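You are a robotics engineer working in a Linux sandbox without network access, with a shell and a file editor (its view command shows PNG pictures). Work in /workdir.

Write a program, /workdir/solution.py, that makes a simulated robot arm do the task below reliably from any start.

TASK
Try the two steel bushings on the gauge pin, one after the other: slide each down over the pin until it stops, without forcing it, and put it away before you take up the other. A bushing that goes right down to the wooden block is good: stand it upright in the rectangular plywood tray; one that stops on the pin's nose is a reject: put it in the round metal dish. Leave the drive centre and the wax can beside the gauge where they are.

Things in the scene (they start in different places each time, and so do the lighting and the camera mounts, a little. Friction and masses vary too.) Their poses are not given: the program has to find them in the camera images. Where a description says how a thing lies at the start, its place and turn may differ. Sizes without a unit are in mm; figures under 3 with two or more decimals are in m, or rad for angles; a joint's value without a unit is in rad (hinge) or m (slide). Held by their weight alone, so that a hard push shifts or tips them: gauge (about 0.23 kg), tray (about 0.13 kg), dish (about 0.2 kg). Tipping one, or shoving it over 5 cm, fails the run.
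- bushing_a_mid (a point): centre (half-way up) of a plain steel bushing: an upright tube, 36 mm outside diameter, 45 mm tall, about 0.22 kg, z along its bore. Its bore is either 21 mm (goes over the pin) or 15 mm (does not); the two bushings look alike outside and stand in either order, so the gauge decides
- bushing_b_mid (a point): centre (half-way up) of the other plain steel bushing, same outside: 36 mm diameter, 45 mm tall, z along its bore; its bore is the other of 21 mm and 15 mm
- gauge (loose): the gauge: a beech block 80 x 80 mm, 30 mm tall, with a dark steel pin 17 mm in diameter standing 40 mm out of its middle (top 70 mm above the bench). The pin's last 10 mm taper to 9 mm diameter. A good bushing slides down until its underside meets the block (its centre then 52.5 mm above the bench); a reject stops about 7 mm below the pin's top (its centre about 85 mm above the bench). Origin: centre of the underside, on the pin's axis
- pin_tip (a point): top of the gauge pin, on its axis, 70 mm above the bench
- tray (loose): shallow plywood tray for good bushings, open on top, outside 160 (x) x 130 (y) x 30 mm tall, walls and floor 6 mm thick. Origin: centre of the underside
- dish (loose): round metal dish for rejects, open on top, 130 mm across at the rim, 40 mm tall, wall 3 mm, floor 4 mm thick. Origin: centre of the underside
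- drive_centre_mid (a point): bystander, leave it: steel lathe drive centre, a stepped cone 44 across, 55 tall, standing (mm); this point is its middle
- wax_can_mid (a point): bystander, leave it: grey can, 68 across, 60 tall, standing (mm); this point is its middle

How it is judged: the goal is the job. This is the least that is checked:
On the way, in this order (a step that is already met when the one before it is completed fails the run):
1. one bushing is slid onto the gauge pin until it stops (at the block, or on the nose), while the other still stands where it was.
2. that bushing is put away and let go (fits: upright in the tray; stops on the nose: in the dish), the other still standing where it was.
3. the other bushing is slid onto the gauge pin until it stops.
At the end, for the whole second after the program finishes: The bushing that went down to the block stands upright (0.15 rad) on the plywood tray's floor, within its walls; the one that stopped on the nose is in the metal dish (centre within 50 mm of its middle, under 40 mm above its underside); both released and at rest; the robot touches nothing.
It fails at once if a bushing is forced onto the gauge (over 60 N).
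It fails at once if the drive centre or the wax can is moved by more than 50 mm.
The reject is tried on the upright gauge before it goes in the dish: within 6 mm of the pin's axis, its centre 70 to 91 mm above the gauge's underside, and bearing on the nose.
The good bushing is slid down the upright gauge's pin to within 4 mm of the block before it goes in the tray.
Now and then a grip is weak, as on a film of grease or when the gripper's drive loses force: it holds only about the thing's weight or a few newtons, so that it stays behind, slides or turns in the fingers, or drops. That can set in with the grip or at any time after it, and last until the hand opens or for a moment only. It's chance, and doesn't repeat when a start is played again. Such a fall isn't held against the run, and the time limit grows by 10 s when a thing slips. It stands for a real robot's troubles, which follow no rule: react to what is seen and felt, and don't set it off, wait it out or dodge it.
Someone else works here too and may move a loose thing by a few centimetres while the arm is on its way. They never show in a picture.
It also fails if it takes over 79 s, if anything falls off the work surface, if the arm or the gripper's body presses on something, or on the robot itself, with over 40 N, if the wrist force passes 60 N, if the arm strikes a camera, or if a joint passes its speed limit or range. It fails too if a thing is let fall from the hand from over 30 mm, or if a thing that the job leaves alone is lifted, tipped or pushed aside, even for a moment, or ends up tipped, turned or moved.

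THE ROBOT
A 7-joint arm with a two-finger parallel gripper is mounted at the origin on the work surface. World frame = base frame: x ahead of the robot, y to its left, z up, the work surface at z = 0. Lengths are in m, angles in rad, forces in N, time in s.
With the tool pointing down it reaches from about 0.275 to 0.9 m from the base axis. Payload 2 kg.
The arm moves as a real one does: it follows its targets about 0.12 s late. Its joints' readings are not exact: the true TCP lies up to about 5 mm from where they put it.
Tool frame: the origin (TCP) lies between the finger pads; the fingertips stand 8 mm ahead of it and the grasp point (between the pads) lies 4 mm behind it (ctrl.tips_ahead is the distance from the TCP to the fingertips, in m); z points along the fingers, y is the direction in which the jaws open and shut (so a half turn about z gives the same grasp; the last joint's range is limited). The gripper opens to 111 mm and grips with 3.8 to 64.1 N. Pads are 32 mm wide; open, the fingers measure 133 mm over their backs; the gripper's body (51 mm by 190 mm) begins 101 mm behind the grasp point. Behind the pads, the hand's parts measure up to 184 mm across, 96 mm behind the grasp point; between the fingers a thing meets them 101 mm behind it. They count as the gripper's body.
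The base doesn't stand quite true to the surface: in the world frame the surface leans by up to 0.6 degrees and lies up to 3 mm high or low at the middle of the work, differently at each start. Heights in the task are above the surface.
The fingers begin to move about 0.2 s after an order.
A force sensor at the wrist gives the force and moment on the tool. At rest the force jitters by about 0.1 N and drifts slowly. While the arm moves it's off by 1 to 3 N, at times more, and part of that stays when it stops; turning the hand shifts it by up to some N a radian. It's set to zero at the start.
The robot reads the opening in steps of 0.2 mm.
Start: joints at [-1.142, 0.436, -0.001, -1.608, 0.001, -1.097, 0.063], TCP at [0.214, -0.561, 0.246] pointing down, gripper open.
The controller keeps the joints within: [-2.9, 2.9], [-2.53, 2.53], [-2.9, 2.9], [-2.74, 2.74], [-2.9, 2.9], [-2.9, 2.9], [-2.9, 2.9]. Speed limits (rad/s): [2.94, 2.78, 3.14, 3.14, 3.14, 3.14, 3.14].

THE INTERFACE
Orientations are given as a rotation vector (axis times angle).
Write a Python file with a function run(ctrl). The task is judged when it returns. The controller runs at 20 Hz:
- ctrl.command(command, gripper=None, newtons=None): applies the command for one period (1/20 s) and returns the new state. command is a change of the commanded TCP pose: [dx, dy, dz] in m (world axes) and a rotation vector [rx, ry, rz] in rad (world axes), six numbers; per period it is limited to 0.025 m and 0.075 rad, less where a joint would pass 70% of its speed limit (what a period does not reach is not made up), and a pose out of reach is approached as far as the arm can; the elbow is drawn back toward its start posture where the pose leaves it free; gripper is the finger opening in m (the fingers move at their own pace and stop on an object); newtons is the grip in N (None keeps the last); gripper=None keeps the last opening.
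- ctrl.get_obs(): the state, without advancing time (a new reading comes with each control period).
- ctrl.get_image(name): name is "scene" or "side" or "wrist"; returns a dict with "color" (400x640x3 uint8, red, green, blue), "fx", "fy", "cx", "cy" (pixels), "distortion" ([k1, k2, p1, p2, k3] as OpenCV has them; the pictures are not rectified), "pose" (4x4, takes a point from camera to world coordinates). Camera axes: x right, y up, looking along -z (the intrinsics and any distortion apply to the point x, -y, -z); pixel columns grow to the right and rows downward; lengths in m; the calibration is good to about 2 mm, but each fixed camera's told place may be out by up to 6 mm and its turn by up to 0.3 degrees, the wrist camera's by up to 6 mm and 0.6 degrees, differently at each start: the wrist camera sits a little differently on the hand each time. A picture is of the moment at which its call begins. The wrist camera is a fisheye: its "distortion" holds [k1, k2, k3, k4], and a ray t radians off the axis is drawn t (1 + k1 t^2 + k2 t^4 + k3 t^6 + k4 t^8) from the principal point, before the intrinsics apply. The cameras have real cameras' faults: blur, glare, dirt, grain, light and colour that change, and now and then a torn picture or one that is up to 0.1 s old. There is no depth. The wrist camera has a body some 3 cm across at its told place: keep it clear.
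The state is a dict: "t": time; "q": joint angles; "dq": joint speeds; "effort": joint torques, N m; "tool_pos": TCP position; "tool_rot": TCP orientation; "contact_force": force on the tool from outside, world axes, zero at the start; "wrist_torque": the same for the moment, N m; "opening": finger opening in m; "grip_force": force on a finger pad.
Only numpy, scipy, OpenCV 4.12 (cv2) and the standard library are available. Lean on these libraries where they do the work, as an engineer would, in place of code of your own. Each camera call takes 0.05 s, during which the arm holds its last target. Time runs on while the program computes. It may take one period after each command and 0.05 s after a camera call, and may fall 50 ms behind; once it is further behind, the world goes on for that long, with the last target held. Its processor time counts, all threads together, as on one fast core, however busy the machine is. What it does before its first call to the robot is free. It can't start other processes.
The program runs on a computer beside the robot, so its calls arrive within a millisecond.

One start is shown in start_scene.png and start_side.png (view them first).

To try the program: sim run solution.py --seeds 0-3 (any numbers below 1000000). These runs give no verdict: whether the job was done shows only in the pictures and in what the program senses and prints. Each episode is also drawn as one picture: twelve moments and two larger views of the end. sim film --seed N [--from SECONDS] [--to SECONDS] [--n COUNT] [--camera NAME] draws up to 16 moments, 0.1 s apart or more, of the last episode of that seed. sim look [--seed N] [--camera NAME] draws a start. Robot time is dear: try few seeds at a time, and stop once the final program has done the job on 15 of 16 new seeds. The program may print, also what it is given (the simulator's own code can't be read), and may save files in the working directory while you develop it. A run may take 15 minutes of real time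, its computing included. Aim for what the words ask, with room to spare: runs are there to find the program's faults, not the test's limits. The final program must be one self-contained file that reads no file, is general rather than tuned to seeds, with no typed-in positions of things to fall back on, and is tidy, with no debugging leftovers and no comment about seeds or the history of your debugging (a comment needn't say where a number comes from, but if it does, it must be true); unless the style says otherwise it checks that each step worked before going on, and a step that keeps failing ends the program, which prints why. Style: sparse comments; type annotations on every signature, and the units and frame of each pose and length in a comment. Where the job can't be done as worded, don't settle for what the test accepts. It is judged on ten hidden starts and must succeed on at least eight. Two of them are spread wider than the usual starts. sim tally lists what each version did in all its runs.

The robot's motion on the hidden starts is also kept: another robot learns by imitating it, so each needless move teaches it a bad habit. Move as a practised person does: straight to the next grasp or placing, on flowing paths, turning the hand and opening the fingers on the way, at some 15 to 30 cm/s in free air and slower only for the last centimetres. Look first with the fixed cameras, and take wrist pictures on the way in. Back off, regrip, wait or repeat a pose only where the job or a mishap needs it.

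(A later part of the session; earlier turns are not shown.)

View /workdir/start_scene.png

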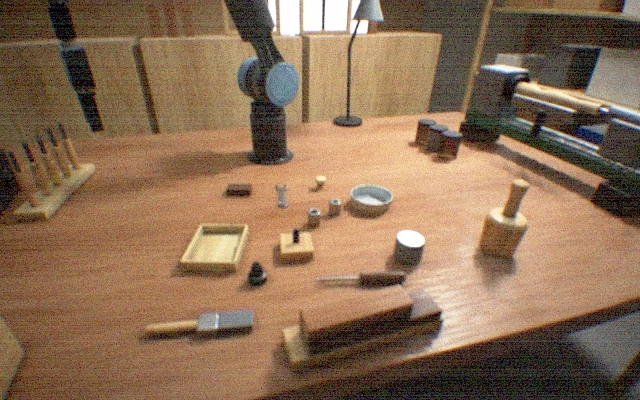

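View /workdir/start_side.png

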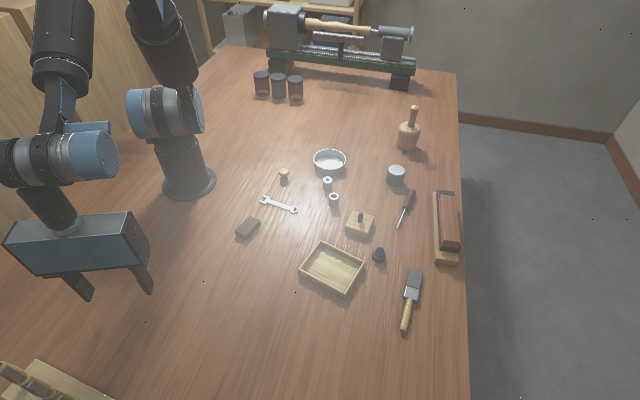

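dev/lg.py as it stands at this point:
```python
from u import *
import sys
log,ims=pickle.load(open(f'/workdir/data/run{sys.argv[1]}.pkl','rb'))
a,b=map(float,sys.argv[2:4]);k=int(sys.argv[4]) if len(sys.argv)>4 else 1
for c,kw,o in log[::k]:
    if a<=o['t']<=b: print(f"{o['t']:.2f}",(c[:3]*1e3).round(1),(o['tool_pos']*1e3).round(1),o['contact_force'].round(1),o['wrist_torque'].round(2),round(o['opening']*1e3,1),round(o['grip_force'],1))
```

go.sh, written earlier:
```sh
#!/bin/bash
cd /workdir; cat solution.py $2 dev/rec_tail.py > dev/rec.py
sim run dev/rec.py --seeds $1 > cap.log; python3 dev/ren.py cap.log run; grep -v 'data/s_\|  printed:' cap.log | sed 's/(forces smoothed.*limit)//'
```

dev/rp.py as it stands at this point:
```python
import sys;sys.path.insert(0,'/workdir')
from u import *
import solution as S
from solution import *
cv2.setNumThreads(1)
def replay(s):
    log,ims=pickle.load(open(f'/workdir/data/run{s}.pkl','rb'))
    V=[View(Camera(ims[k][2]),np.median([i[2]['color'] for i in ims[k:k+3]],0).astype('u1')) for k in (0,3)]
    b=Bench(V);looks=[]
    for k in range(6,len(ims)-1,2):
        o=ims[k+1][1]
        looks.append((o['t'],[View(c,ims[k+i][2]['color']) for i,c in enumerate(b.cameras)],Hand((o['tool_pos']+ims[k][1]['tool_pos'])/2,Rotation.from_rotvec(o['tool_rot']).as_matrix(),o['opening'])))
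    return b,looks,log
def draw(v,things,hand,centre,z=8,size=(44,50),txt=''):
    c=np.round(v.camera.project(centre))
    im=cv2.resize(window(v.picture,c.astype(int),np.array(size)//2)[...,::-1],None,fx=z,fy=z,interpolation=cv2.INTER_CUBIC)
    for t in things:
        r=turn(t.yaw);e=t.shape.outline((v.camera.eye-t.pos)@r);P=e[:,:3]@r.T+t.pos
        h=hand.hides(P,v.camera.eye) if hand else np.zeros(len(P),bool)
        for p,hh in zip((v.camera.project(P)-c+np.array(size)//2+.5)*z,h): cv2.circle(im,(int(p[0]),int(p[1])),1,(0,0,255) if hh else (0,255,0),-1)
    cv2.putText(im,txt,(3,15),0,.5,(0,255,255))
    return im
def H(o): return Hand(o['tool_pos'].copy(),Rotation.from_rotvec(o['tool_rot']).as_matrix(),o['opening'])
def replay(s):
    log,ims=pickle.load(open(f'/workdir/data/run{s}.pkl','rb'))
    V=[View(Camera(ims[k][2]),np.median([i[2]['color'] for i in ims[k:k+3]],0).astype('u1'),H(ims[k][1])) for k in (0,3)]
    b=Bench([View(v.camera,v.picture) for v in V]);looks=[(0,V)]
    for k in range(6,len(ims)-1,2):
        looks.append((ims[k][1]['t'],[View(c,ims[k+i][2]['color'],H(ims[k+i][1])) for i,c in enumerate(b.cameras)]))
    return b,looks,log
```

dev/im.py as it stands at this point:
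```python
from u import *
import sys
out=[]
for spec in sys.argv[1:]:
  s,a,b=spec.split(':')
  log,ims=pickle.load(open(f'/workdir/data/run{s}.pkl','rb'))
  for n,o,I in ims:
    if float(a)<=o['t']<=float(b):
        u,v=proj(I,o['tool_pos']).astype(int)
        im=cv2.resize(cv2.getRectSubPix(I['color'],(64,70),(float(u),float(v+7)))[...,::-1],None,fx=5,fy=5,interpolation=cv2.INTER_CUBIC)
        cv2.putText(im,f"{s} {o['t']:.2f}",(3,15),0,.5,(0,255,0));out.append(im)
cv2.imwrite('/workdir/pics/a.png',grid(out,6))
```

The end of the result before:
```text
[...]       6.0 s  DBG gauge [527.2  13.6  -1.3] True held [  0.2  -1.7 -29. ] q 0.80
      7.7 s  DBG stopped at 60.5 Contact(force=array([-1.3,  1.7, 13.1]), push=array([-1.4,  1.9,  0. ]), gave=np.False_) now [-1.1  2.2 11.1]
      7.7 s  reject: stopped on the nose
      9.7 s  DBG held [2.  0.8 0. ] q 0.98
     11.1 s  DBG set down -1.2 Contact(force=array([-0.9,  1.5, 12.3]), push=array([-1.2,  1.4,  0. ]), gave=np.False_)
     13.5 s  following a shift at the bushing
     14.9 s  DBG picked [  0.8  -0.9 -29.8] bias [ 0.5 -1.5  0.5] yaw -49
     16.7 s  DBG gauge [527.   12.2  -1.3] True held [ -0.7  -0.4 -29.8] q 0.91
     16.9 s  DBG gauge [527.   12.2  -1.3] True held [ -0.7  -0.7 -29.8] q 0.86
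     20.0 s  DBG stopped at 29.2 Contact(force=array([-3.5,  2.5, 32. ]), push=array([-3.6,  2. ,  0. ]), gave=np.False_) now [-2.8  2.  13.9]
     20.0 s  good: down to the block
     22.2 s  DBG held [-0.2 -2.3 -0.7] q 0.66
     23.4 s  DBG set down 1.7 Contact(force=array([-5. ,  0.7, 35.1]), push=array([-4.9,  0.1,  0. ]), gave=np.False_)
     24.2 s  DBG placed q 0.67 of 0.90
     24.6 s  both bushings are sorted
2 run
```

```bash
cd /workdir; cat > dev/dist.py <<'E'
from rp import *
for a in sys.argv[1:]:
    s,t=a.split(':');t=float(t)
    b,looks,log=replay(s)
    for dt in (-.05,.05):
      o=min((l[2] for l in log),key=lambda o:abs(o['t']-t-dt))
      print(s,t,o['tool_pos'],[(x.shape.name[:3],round(flat(o['tool_pos']-x.pos),3),round(np.linalg.norm(o['tool_pos']-x.pos-.0225*UP),3)) for x in b.things])
    print([(round(t,2),V[0].hand.pos.round(3),V[1].hand.pos.round(3)) for t,V in looks[1:3]])
E
python3 dev/dist.py 2:3.4 3:2.1 8:3.4
```

```bash
cd /workdir; ls -t pics/film* | head -2; cp $(ls -t pics/film*_8.png | head -1) pics/f.png
```

View /workdir/pics/f.png

```text
Traceback (most recent call last):
  File "/workdir/dev/dist.py", line 4, in <module>
    b,looks,log=replay(s)
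                ~~~~~~^^^
  File "/workdir/dev/rp.py", line 26, in replay
    V=[View(Camera(ims[k][2]),np.median([i[2]['color'] for i in ims[k:k+3]],0).astype('u1'),H(ims[k][1])) for k in (0,3)]
                                                                                            ~^^^^^^^^^^^
  File "/workdir/dev/rp.py", line 23, in H
    def H(o): return Hand(o['tool_pos'].copy(),Rotation.from_rotvec(o['tool_rot']).as_matrix(),o['opening'])
                     ~~~~^^^^^^^^^^^^^^^^^^^^^^^^^^^^^^^^^^^^^^^^^^^^^^^^^^^^^^^^^^^^^^^^^^^^^^^^^^^^^^^^^^^
TypeError: Hand.__init__() missing 1 required positional argument: 'bias'
```

```text
pics/film_52_8.png
pics/film_52_3.png
```

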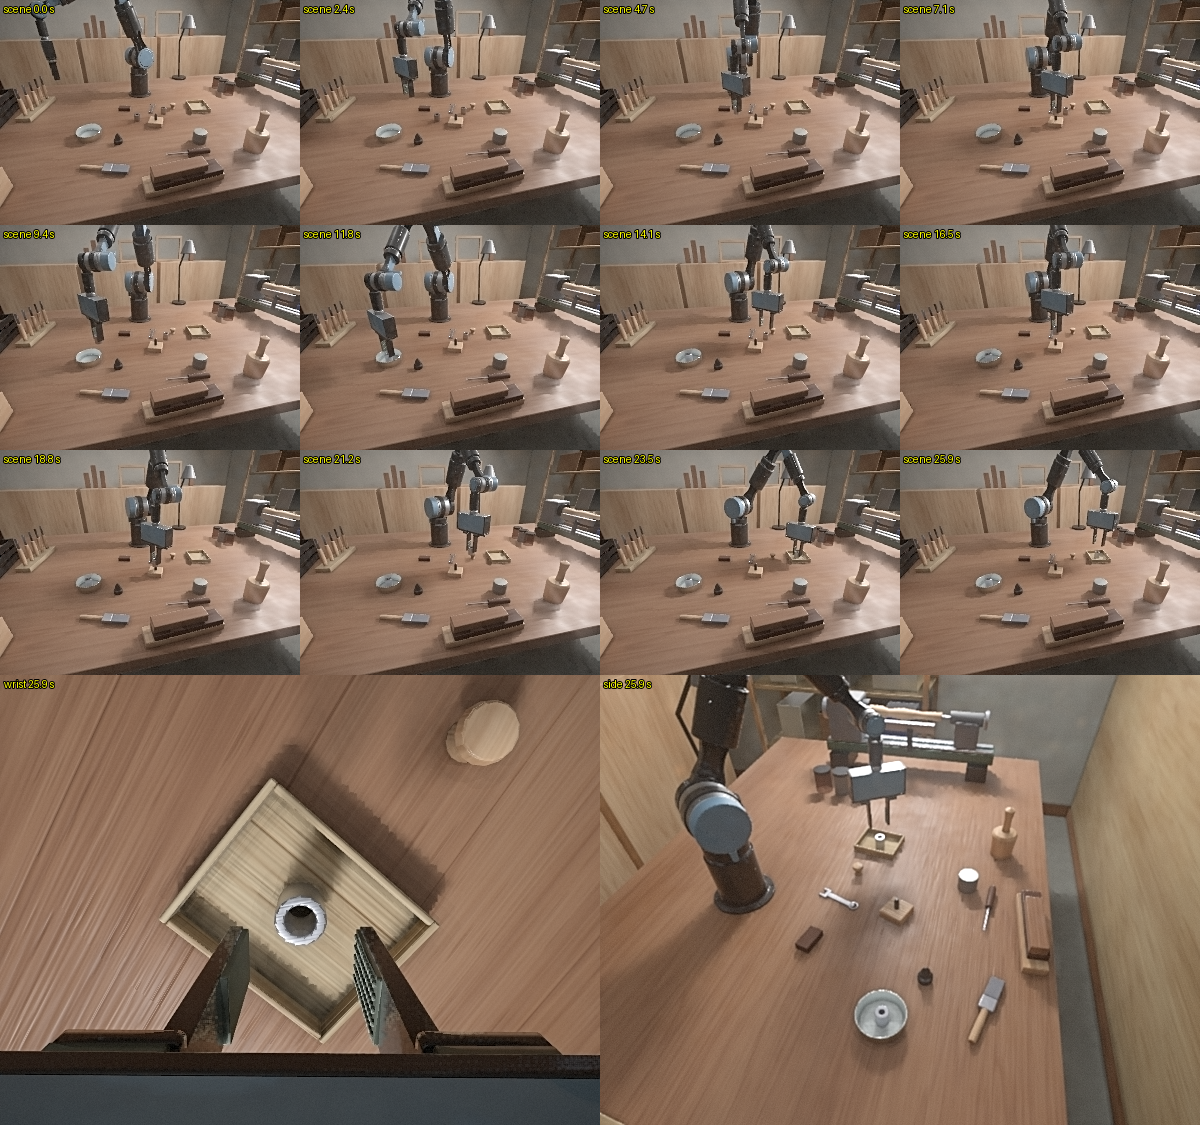

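```bash
cd /workdir; sed -i "s/o\['opening'\])$/o['opening'],np.zeros(3))/; s/b=Bench(\[View(v.camera,v.picture) for v in V\])/b=Bench(V)/" dev/rp.py; python3 dev/dist.py 2:3.4 3:2.1 8:3.4
```

```text
2 3.4 [ 0.4465 -0.0731  0.1344] [('gau', 0.256, np.float64(0.279)), ('tra', 0.258, np.float64(0.282)), ('dis', 0.374, np.float64(0.39)), ('wax', 0.432, np.float64(0.446)), ('bus', 0.086, np.float64(0.141)), ('bus', 0.167, np.float64(0.2))]
2 3.4 [ 0.4622 -0.0412  0.1272] [('gau', 0.233, np.float64(0.256)), ('tra', 0.27, np.float64(0.29)), ('dis', 0.339, np.float64(0.354)), ('wax', 0.398, np.float64(0.411)), ('bus', 0.05, np.float64(0.116)), ('bus', 0.137, np.float64(0.172))]
[(3.04, array([ 0.418, -0.134,  0.149]), array([ 0.427, -0.111,  0.143])), (3.59, array([ 0.477, -0.007,  0.115]), array([0.482, 0.004, 0.105]))]
3 2.1 [ 0.2974 -0.4027  0.1925] [('gau', 0.541, np.float64(0.567)), ('tra', 0.655, np.float64(0.677)), ('dis', 0.263, np.float64(0.314)), ('wax', 0.756, np.float64(0.774)), ('bus', 0.523, np.float64(0.55)), ('bus', 0.264, np.float64(0.315))]
3 2.1 [ 0.3096 -0.38    0.1847] [('gau', 0.515, np.float64(0.54)), ('tra', 0.63, np.float64(0.651)), ('dis', 0.244, np.float64(0.293)), ('wax', 0.73, np.float64(0.748)), ('bus', 0.497, np.float64(0.524)), ('bus', 0.239, np.float64(0.29))]
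[(2.39, array([ 0.34 , -0.323,  0.165]), array([ 0.351, -0.302,  0.159])), (3.64, array([ 0.408, -0.156,  0.107]), array([ 0.409, -0.154,  0.096]))]
8 3.4 [ 0.4601 -0.088   0.0814] [('gau', 0.122, np.float64(0.136)), ('tra', 0.44, np.float64(0.445)), ('dis', 0.29, np.float64(0.296)), ('wax', 0.388, np.float64(0.392)), ('bus', 0.001, np.float64(0.06)), ('bus', 0.188, np.float64(0.198))]
8 3.4 [ 0.4596 -0.0889  0.0659] [('gau', 0.123, np.float64(0.131)), ('tra', 0.441, np.float64(0.444)), ('dis', 0.29, np.float64(0.293)), ('wax', 0.389, np.float64(0.391)), ('bus', 0.002, np.float64(0.044)), ('bus', 0.189, np.float64(0.194))]
[(2.43, array([ 0.382, -0.237,  0.158]), array([ 0.393, -0.215,  0.152])), (3.08, array([ 0.455, -0.094,  0.112]), array([ 0.46 , -0.087,  0.1  ]))]
```

```bash
cd /workdir; cat > dev/inj.py <<'E'

_run0 = run
def run(ctrl):
    import json
    cfg=json.load(open('/workdir/dev/inj.json'))
    S={'held':False,'n':0,'p0':None,'done':0,'left':0,'low':0}
    class Q:
        tips_ahead=ctrl.tips_ahead
        def get_obs(s): return ctrl.get_obs()
        def get_image(s,n): return ctrl.get_image(n)
        def command(s,c,gripper=None,newtons=None):
            o=ctrl.get_obs();held=o['grip_force']>10 and o['opening']>.03
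            if held and not S['held']: S['n']+=1;S['p0']=o['tool_pos'].copy();S['t0']=o['t'];S['pressed']=None
            S['held']=held
            if held:
                if o['contact_force'][2]>4 and o['t']-S['t0']>1.5 and S['pressed'] is None: S['pressed']=o['tool_pos'].copy()
                d=o['tool_pos']-S['p0'];e=None if S['pressed'] is None else o['tool_pos']-S['pressed']
                if S['done']<len(cfg) and eval(cfg[S['done']],{'n':S['n'],'d':d,'e':e,'flat':flat,'t':o['t']-S['t0']}):
                    S['done']+=1;S['left']=5;print('INJECT',round(o['t'],2),o['tool_pos'].round(3).tolist())
            if S['left']: S['left']-=1;gripper=.041
            return ctrl.command(c,gripper=gripper,newtons=newtons)
    _run0(Q())
E
echo '["n==1 and t>0.01", "n>=3 and d[2]>0.07"]' > dev/inj.json; dev/go.sh 9,10 dev/inj.py | cut -c1-150
```

```text
seed 9: ran (45.96 s, 0.96 s of it while the program computed)
  peaks : {'wrist_N': 23.03, 'joint_speed': 0.56}; upsets: ['bushing_a was moved 22 mm at 2.7 s']
      3.4 s  following a shift at the bushing
      4.6 s  DBG picked [ -0.1   1.2 -26.5] bias [-1.3  1.2  3.2] yaw -65
    INJECT 4.62 [0.477, -0.099, 0.028]
      5.2 s  the bushing slipped out of the fingers
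      6.1 s  DBG found bushing [476.  -98.2   0.9] 0.00 q 0.97 0.97
      7.4 s  DBG picked [ -2.5   1.6 -27. ] bias [-2.8  1.7  3.2] yaw -65
      9.5 s  DBG gauge [633.8  27.3   0. ] True held [ -3.7   1.9 -27. ] q 0.69
      9.7 s  DBG gauge [633.8  27.3   0. ] True held [ -3.5   1.6 -27.2] q 0.77
     12.8 s  DBG stopped at 29.3 Contact(force=array([-3.2,  2. , 25. ]), push=array([-3.4,  1.5,  0. ]), gave=np.False_) now [-2.9  1.2 12.6]
     12.8 s  good: down to the block
     14.8 s  DBG held [2.5 0.8 0. ] q 0.77
     16.1 s  DBG set down -1.0 Contact(force=array([-0.9,  2. , 10.7]), push=array([-0.8,  1.4,  0. ]), gave=np.False_)
     16.9 s  DBG placed q 0.69 of 0.97
     19.3 s  DBG picked [ -1.4   0.9 -28.4] bias [-1.5  1.7  2. ] yaw -65
    INJECT 20.12 [0.499, 0.009, 0.107]
     20.7 s  the bushing slipped out of the fingers
     22.0 s  DBG found fallen bushing [501.2 -23.    0.2] 2.34 q 0.68 0.71
     35.0 s  DBG found bushing [493.8  11.8   0.1] 2.34 q 0.96 0.96
     36.3 s  DBG picked [ -3.4   1.7 -27.4] bias [-4.   1.5  3. ] yaw -65
     38.2 s  DBG gauge [648.8  28.    0. ] True held [ -3.4   2.2 -27.4] q 0.74
     38.4 s  DBG gauge [648.8  27.8   0. ] True held [ -3.6   2.2 -27.4] q 0.67
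     40.2 s  DBG stopped at 59.8 Contact(force=array([-1.9,  1.1, 12.3]), push=array([-1.6,  0.8,  0. ]), gave=np.False_) now [-1.8  1.  10.2]
     40.2 s  reject: stopped on the nose
     42.4 s  DBG held [-2.  -2.3 -0.5] q 0.46
     43.6 s  DBG set down 2.5 Contact(force=array([-3.3, -1. , 26.4]), push=array([-3.2, -1.2,  0. ]), gave=np.False_)
     44.6 s  both bushings are sorted
seed 10: ran (26.4 s, 1.15 s of it while the program computed)
  peaks : {'wrist_N': 18.08, 'joint_speed': 0.36}
      4.0 s  DBG picked [ -0.6   9.6 -30.4] bias [-1.   9.2 -0. ] yaw -71
    INJECT 4.1 [0.485, -0.202, 0.03]
      4.7 s  the bushing slipped out of the fingers
      5.5 s  DBG found bushing [ 484.8 -192.5   -0.2] 0.00 q 0.96 0.96
      6.8 s  DBG picked [ -0.6  10.5 -30.2] bias [-0.8 10.  -0. ] yaw -71
      9.6 s  DBG gauge [716.   71.6   0.4] True held [ -1.1  11.  -29.9] q 0.88
      9.8 s  DBG gauge [716.   71.6   0.4] True held [ -1.4  10.7 -29.9] q 0.87
     11.6 s  DBG stopped at 60.0 Contact(force=array([-2.6,  1.2, 12.2]), push=array([-2.8,  1.3,  0. ]), gave=np.False_) now [-2.6  2.  11.2]
     11.6 s  reject: stopped on the nose
     13.1 s  DBG held [-1.5 -0.8 -0.5] q 0.86
     14.3 s  DBG set down 1.7 Contact(force=array([-3.4, -0. , 15.1]), push=array([-2.7,  0.1,  0. ]), gave=np.False_)
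     17.1 s  DBG picked [ -3.   10.7 -29.8] bias [-3.  10.5  0.5] yaw -71
    INJECT 17.95 [0.427, 0.145, 0.103]
     18.5 s  the bushing slipped out of the fingers
     19.9 s  DBG found fallen bushing [436.5  81.5  -0.1] 0.13 q 0.61 0.59
    Stopped: no room for the fingers round the fallen bushing
seed 9 drawn, picture: /workdir/pics/film_54_9.png
seed 10 drawn, picture: /workdir/pics/film_54_10.png
2 run
```

```bash
cd /workdir; sim film --seed 9 --from 22 --to 35 --n 12 --camera side; sim film --seed 10 --from 19 --to 26 --n 8 --camera side; python3 - <<'E'
import sys;sys.path.insert(0,'dev')
from rp import *
b,looks,log=replay(9)
for t,V in looks[1:]:
    b.track(V,b.gauge);print(round(t,1),b.gauge.pos,round(b.gauge.yaw,2))
E
python3 dev/lg.py 10 20 25.2 3
```

```text
picture: /workdir/pics/part_0_9.png
picture: /workdir/pics/part_1_10.png
2.5 [0.6338 0.0273 0.    ] 0.99
3.2 [0.6338 0.0273 0.    ] 0.99
3.6 [0.6338 0.0273 0.    ] 0.99
5.7 [0.6338 0.0273 0.    ] 0.99
5.9 [0.6338 0.0273 0.    ] 0.99
6.4 [0.6338 0.0273 0.    ] 0.99
8.5 [0.6338 0.0273 0.    ] 0.99
9.0 [0.6338 0.0273 0.    ] 0.99
9.3 [0.6338 0.0273 0.    ] 0.99
9.5 [0.6338 0.0273 0.    ] 0.99
14.0 [0.6328 0.027  0.    ] 0.99
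14.6 [0.6331 0.0268 0.    ] 0.99
16.7 [0.6331 0.0268 0.    ] 0.99
17.7 [0.6333 0.0268 0.    ] 0.99
18.3 [0.6333 0.0268 0.    ] 0.99
20.0 [0.6333 0.0268 0.    ] 0.99
20.6 [0.6333 0.0268 0.    ] 0.99
21.3 [0.6333 0.0268 0.    ] 0.99
21.9 [0.6333 0.0268 0.    ] 0.99
34.7 [0.6333 0.0268 0.    ] 0.99
34.9 [0.6333 0.0268 0.    ] 0.99
35.4 [0.6333 0.0268 0.    ] 0.99
37.1 [0.6333 0.0268 0.    ] 0.99
37.8 [0.6333 0.0268 0.    ] 0.99
38.1 [0.6333 0.0268 0.    ] 0.99
38.3 [0.6333 0.0268 0.    ] 0.99
41.8 [0.6333 0.0268 0.    ] 0.99
20.10 [-3.1 -0.5 -0.1] [597.8  95.1 127.5] [ 0.3 -0.1 -0.7] [ 0.02 -0.05 -0.  ] 64.1 0.0
20.25 [-5.1 -0.8 -0.1] [588.5  95.2 126.5] [ 0.   0.3 -0.1] [-0.   -0.04 -0.  ] 64.1 0.0
20.40 [-5.2 -0.8 -0.2] [574.2  91.6 127.3] [ 0.   0.  -0.3] [-0.1  -0.07  0.  ] 64.1 0.0
20.55 [-5.2 -0.8 -0.2] [559.1  87.2 127.7] [ 0.2 -1.   0.9] [-0.15 -0.17  0.01] 64.1 0.0
20.70 [-5.2 -0.8 -0.2] [542.8  84.2 127.6] [ 0.5 -0.8 -0.5] [-0.2  -0.2   0.01] 64.1 0.0
20.85 [-5.2 -0.8 -0.2] [527.2  82.4 126.9] [ 0.3 -1.  -0.6] [-0.19 -0.28  0.01] 64.1 0.0
21.00 [-5.2 -0.8 -0.2] [511.5  80.  126.2] [ 0.1 -0.5  0.5] [-0.19 -0.37  0.01] 64.1 0.0
21.15 [-5.2 -0.8 -0.2] [495.9  77.7 125.6] [ 0.2 -0.  -0.3] [-0.16 -0.46  0.02] 64.1 0.0
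21.30 [-5.2 -0.8 -0.2] [480.4  74.7 125. ] [ 0.2 -0.2  0.2] [-0.12 -0.56  0.  ] 64.1 0.0
21.45 [-5.  -0.8 -0.1] [464.7  72.3 124.4] [ 0.5  0.4 -0.3] [-0.03 -0.63  0.01] 64.1 0.0
21.60 [-2.7 -0.4 -0.1] [450.1  70.8 123.6] [-0.4  0.1 -0.4] [ 0.05 -0.69 -0.  ] 64.1 0.0
21.75 [-0.3 -0.  -0. ] [441.   71.5 122.8] [-0.   0.3 -1. ] [ 0.13 -0.71 -0.03] 64.1 0.0
21.90 [0. 0. 0.] [439.7  70.3 123.6] [ 0.1 -0.8  0. ] [ 0.12 -0.71 -0.01] 64.1 0.0
22.05 [ 0.   0.  -0.1] [440.   69.2 124.3] [-0.1 -0.8 -0.1] [ 0.1  -0.72  0.  ] 64.1 0.0
22.20 [ 0.  0. -2.] [439.6  69.4 123.9] [-0.1 -0.8 -0.1] [ 0.12 -0.7  -0.01] 64.1 0.0
22.35 [ 0.   0.  -4.6] [439.7  69.8 118. ] [-0.1 -0.4  1.3] [ 0.1  -0.69 -0.  ] 64.1 0.0
22.50 [ 0.  0. -5.] [440.3  70.2 104.7] [ 0.5 -0.7  0.2] [ 0.11 -0.73 -0.  ] 64.1 0.0
22.65 [ 0.   0.  -4.6] [439.4  70.1  89. ] [ 0.1 -0.9 -0.1] [ 0.12 -0.73 -0.  ] 64.1 0.0
22.80 [ 0.   0.  -2.6] [439.1  70.1  75.3] [ 0.1 -0.5 -0.3] [ 0.11 -0.75 -0.01] 64.1 0.0
22.95 [ 0.   0.  -1.1] [438.6  70.   67.1] [-0.1 -0.4  0.2] [ 0.1  -0.76 -0.01] 64.1 0.0
23.10 [ 0.  0. -1.] [438.8  69.9  64. ] [-0.1 -0.7  0.1] [ 0.1  -0.73 -0.  ] 64.1 0.0
23.25 [ 0.  0. -1.] [439.4  70.1  61.4] [-0.  -0.8  0.1] [ 0.12 -0.73 -0.  ] 64.1 0.0
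23.40 [ 0.  0. -1.] [439.4  70.1  58.1] [-0.1 -0.6  0.1] [ 0.1  -0.73 -0.  ] 64.1 0.0
23.55 [ 0.  0. -1.] [439.3  70.1  54.9] [ 0.1 -0.7  0.2] [ 0.11 -0.72 -0.  ] 64.1 0.0
23.70 [ 0.  0. -1.] [439.3  70.1  51.9] [0.7 0.2 1.9] [ 0.19 -0.47 -0.03] 64.1 1.1
23.85 [0.  0.  0.4] [439.2  70.2  51.2] [ 2.5  0.3 13.1] [ 0.47  0.72 -0.12] 64.1 6.5
24.00 [0. 0. 3.] [439.3  70.1  52. ] [ 0.4 -0.5  0.8] [ 0.1  -0.65  0.01] 64.1 0.5
24.15 [0.  0.  4.9] [438.5  70.   59.7] [-0.1 -0.6 -0.5] [ 0.12 -0.74 -0.01] 64.1 0.0
24.30 [0. 0. 5.] [439.4  70.1  75.3] [ 0.5 -0.9  0.4] [ 0.12 -0.73 -0.01] 64.1 0.0
24.45 [0. 0. 5.] [439.8  70.1  91.1] [-0.1 -0.3  0.4] [ 0.12 -0.72 -0.  ] 64.1 0.0
24.60 [0.  0.  4.2] [439.5  70.1 105.7] [-0.2 -0.3  0.5] [ 0.11 -0.73 -0.01] 64.1 0.0
24.75 [0.  0.  1.5] [439.7  70.1 118.2] [ 0.4 -0.7  0.2] [ 0.1  -0.7  -0.01] 64.1 0.0
24.90 [0. 0. 0.] [439.7  70.1 123.5] [-0.1 -0.7 -0. ] [ 0.11 -0.71 -0.  ] 64.1 0.0
25.05 [0. 0. 0.] [439.5  70.1 124. ] [ 0.1 -0.5  0.3] [ 0.11 -0.72  0.01] 64.1 0.0
```

View /workdir/pics/part_0_9.png

View /workdir/pics/part_1_10.png

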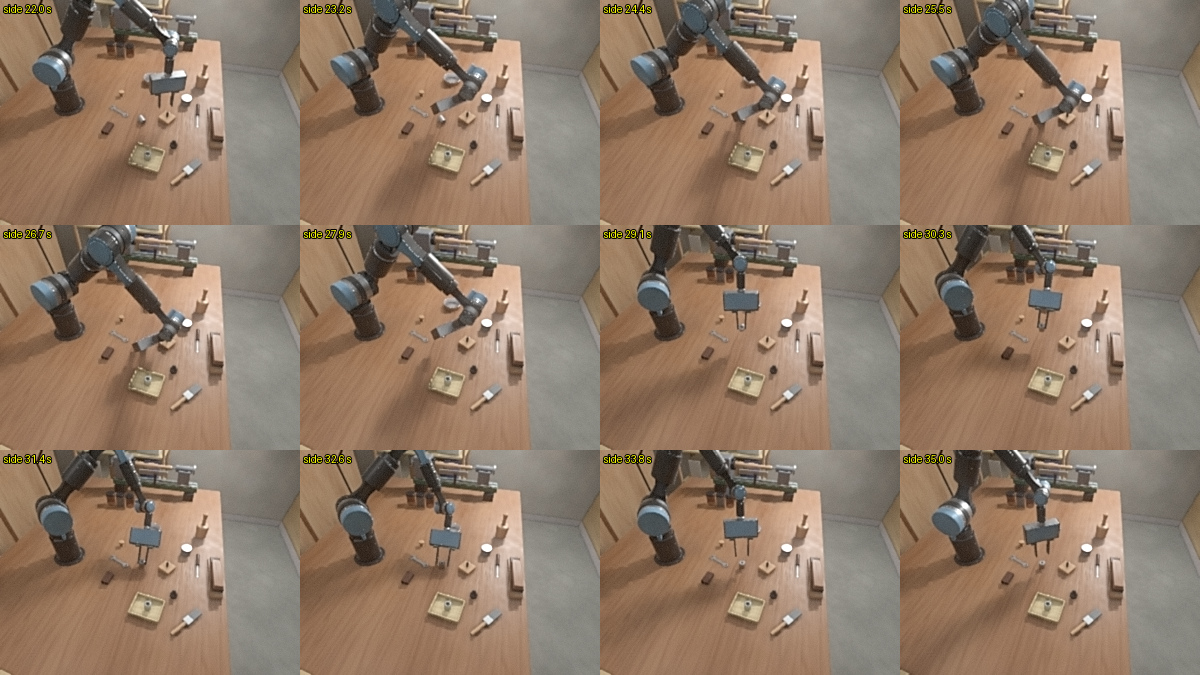

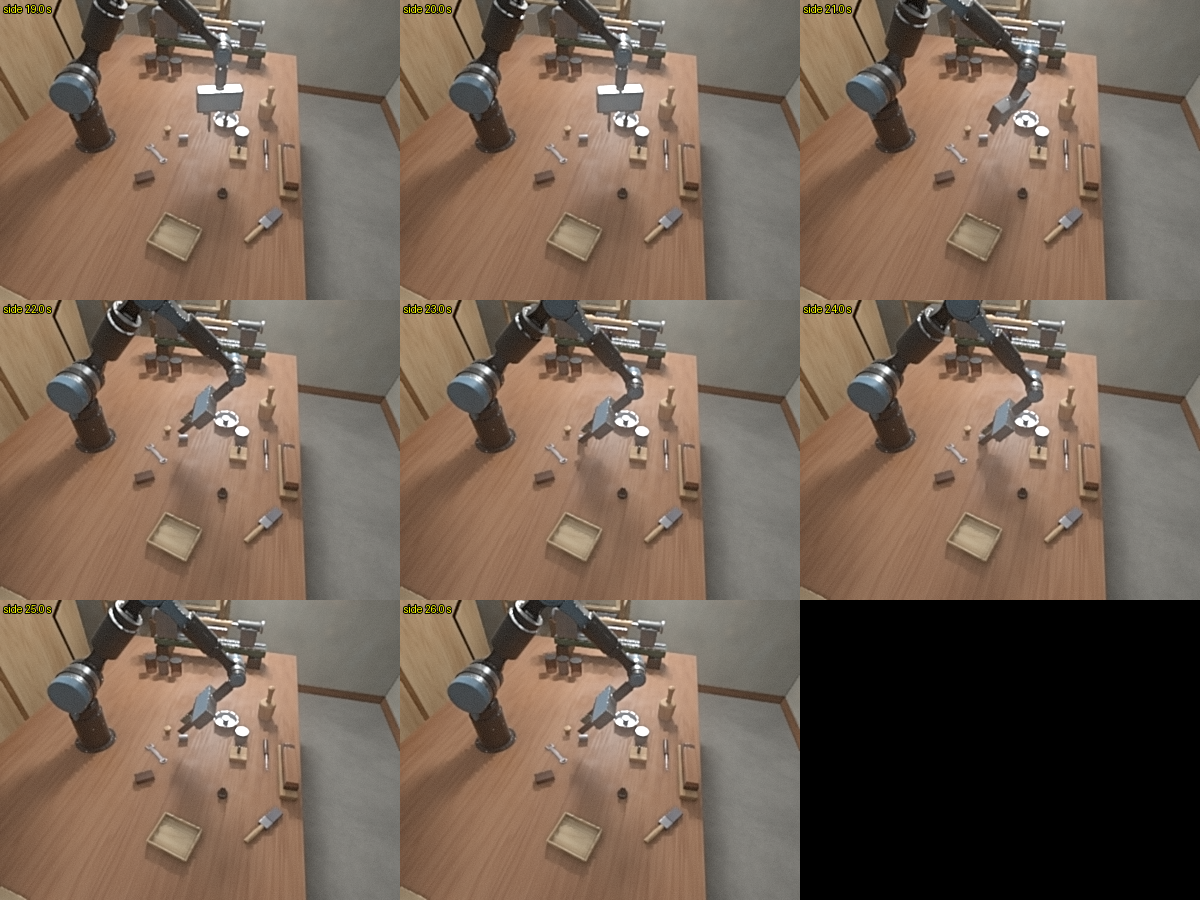

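```bash
cd /workdir; python3 - <<'E'
import sys;sys.path.insert(0,'dev')
from rp import *
b,looks,log=replay(9)
for t,V in looks[12:]:
    g=locate(V,b.gauge,.055);print(round(t,1),g.pos,round(g.quality,2))
print([(round(o['t'],2),o['contact_force'].round(1)) for c,k,o in log if 20<o['t']<35 and np.abs(o['contact_force']).max()>4.5])
out=[draw(v,[b.gauge],None,b.gauge.pos,z=5,size=(90,70),txt=str(t)) for t,V in looks if 19.9<t<21.4 or 34.8<t<35 for v in V]
b,looks,log=replay(10)
T=Thing(FALLEN,np.array([.4365,.0815,0]),.13)
out+=[draw(v,[T],None,T.pos,z=5,size=(90,70),txt=str(t)) for t,V in looks[-2:] for v in V]
cv2.imwrite('pics/a.png',grid(out,4))
E
sim film --seed 10 --from 18.2 --to 26 --n 12 --camera wrist
```

View /workdir/pics/a.png

View /workdir/pics/part_2_10.png

```text
14.6 [0.6331 0.0268 0.    ] 1.07
16.7 [0.6331 0.027  0.    ] 1.15
17.7 [0.6333 0.027  0.    ] 1.18
18.3 [0.6333 0.027  0.    ] 1.17
20.0 [0.6333 0.027  0.    ] 1.17
20.6 [0.6508 0.0268 0.    ] 0.52
21.3 [ 0.5931 -0.0105  0.    ] 0.23
21.9 [0.6623 0.0028 0.    ] 0.18
34.7 [0.6668 0.0018 0.    ] 0.19
34.9 [0.6678 0.0013 0.    ] 0.2
35.4 [0.6613 0.0038 0.    ] 0.18
37.1 [0.6636 0.003  0.    ] 0.2
37.8 [0.5826 0.0098 0.    ] 0.23
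38.1 [0.5848 0.0063 0.    ] 0.23
38.3 [0.6738 0.0273 0.    ] 0.19
41.8 [0.6883 0.0525 0.    ] 0.21
[(32.21, array([-1. ,  2. ,  8.4])), (32.26, array([-0.8,  2.7, 11. ])), (32.31, array([-0.2,  2.1,  8.7])), (32.36, array([0.4, 0.1, 5.4]))]
picture: /workdir/pics/part_2_10.png
```

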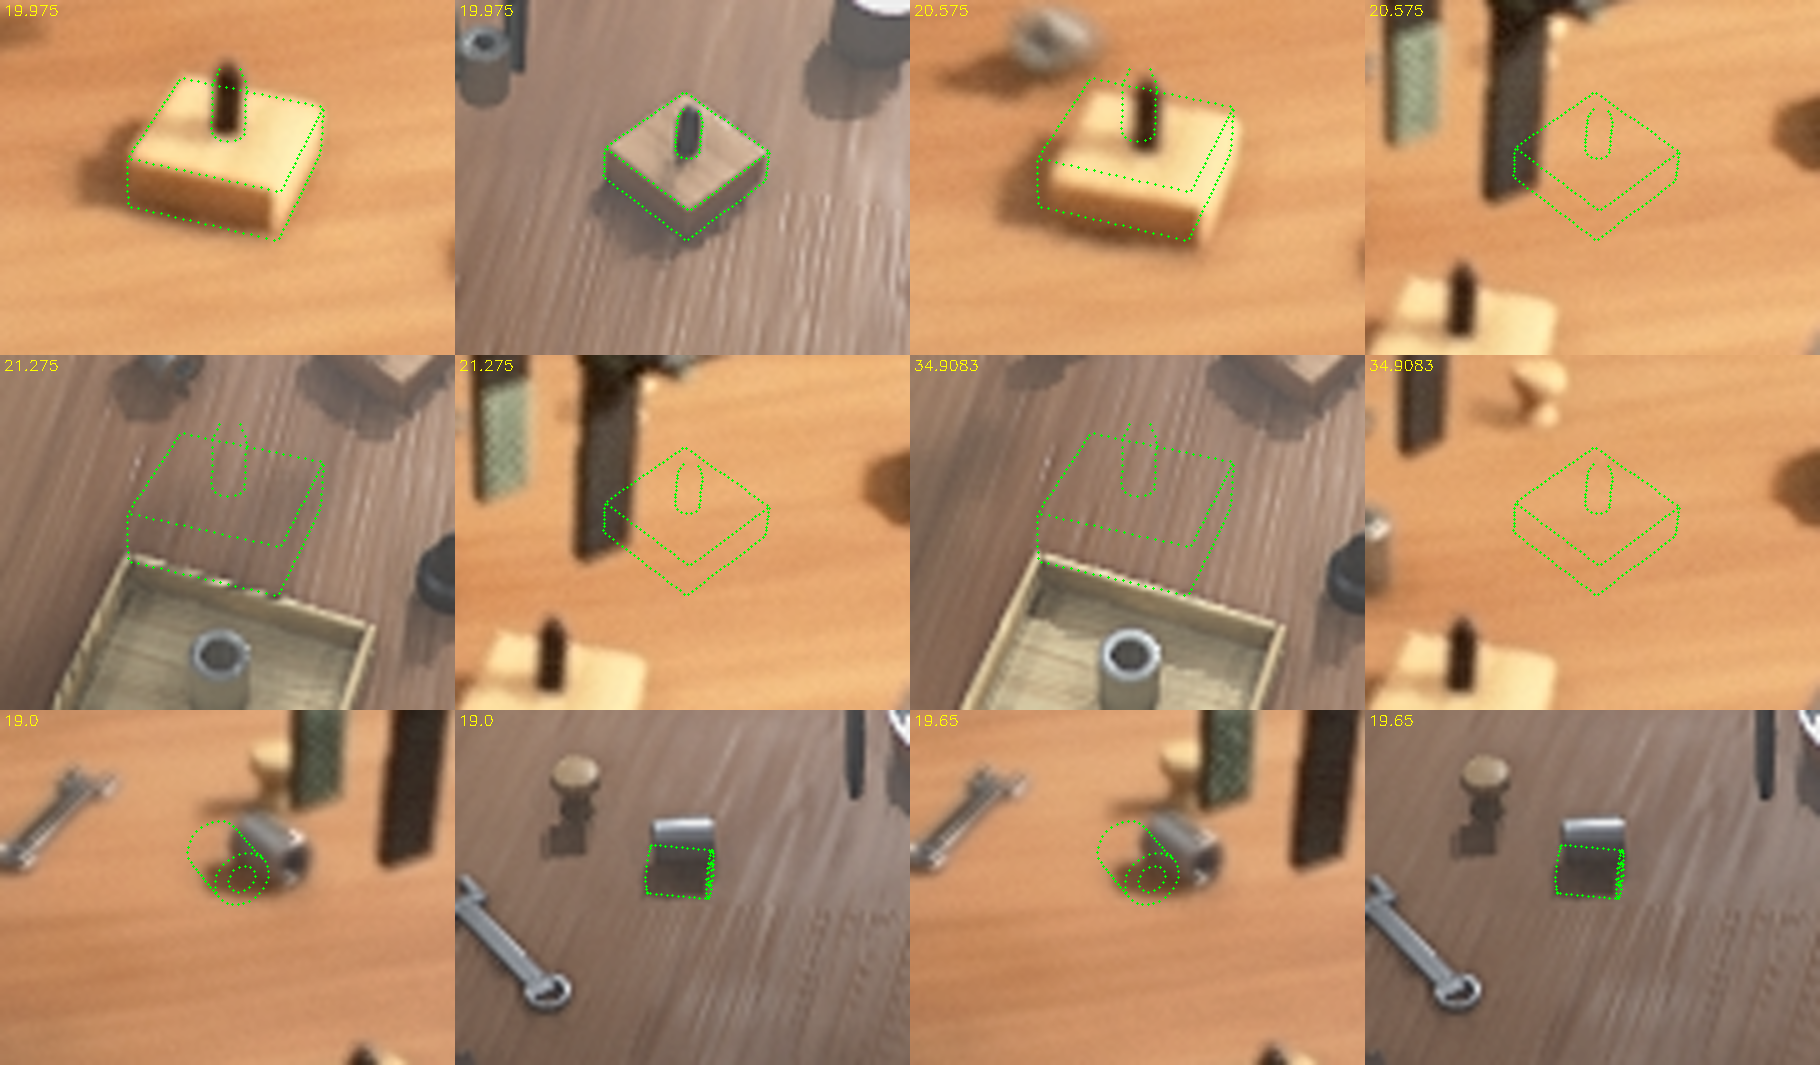

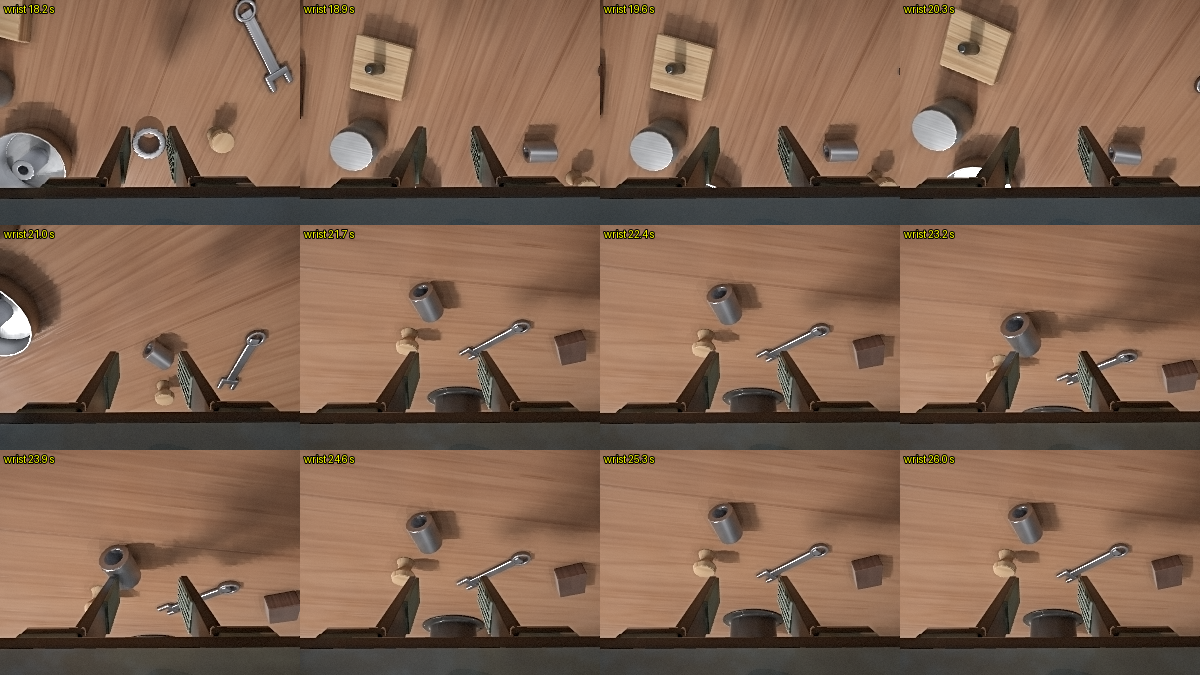

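```bash
cd /workdir; cat > dev/drop.py <<'E'

def run(ctrl):
    import pickle,time,os
    j=Job(ctrl);arm=j.arm;res=[]
    for k,b in enumerate(sorted(j.bench.bushings,key=lambda t:flat(t.pos-arm.pos))):
        try: j.pick(b)
        except Exception as e: break
        goal=(j.bench.gauge if k==0 else j.bench.tray).pos
        arm.plan(*j.departure(goal,.128),Leg(goal+.128*UP,arm.yaw,.25))
        p0=arm.pos;arm.run(lambda:arm.pos[2]>.10 and flat(arm.pos-p0)>=flat(goal-p0)*(.0 if k==0 else .55))
        arm.holding=False;arm.opening=.041;arm.wait(8);arm.plan();arm.opening=OPEN;arm.run();arm.wait(10)
        V=j.look();res.append((b.pos,[(v.picture,vars(v.hand)) for v in V],ctrl.get_image('wrist')))
    pickle.dump(res,open(f'/workdir/data/drop_{round(j.bench.gauge.pos[0]*50)}_{round(j.bench.tray.pos[1]*50)}_{round(j.bench.dish.pos[1]*50)}.pkl','wb'))
E
dev/go.sh 11-16 dev/drop.py | grep ^seed | grep -v drawn; ls data/drop*
```

```text
seed 11: ran (12.98 s, 0.43 s of it while the program computed)
seed 12: ran (11.9 s, 0.45 s of it while the program computed)
seed 13: ran (12.26 s, 0.46 s of it while the program computed)
seed 14: ran (12.07 s, 0.47 s of it while the program computed)
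seed 15: ran (13.26 s, 0.36 s of it while the program computed)
seed 16: ran (12.38 s, 0.38 s of it while the program computed)
data/drop_27_12_-14.pkl
data/drop_29_-16_15.pkl
data/drop_30_17_-15.pkl
data/drop_36_-18_11.pkl
data/drop_36_11_-16.pkl
data/drop_36_20_-19.pkl
```

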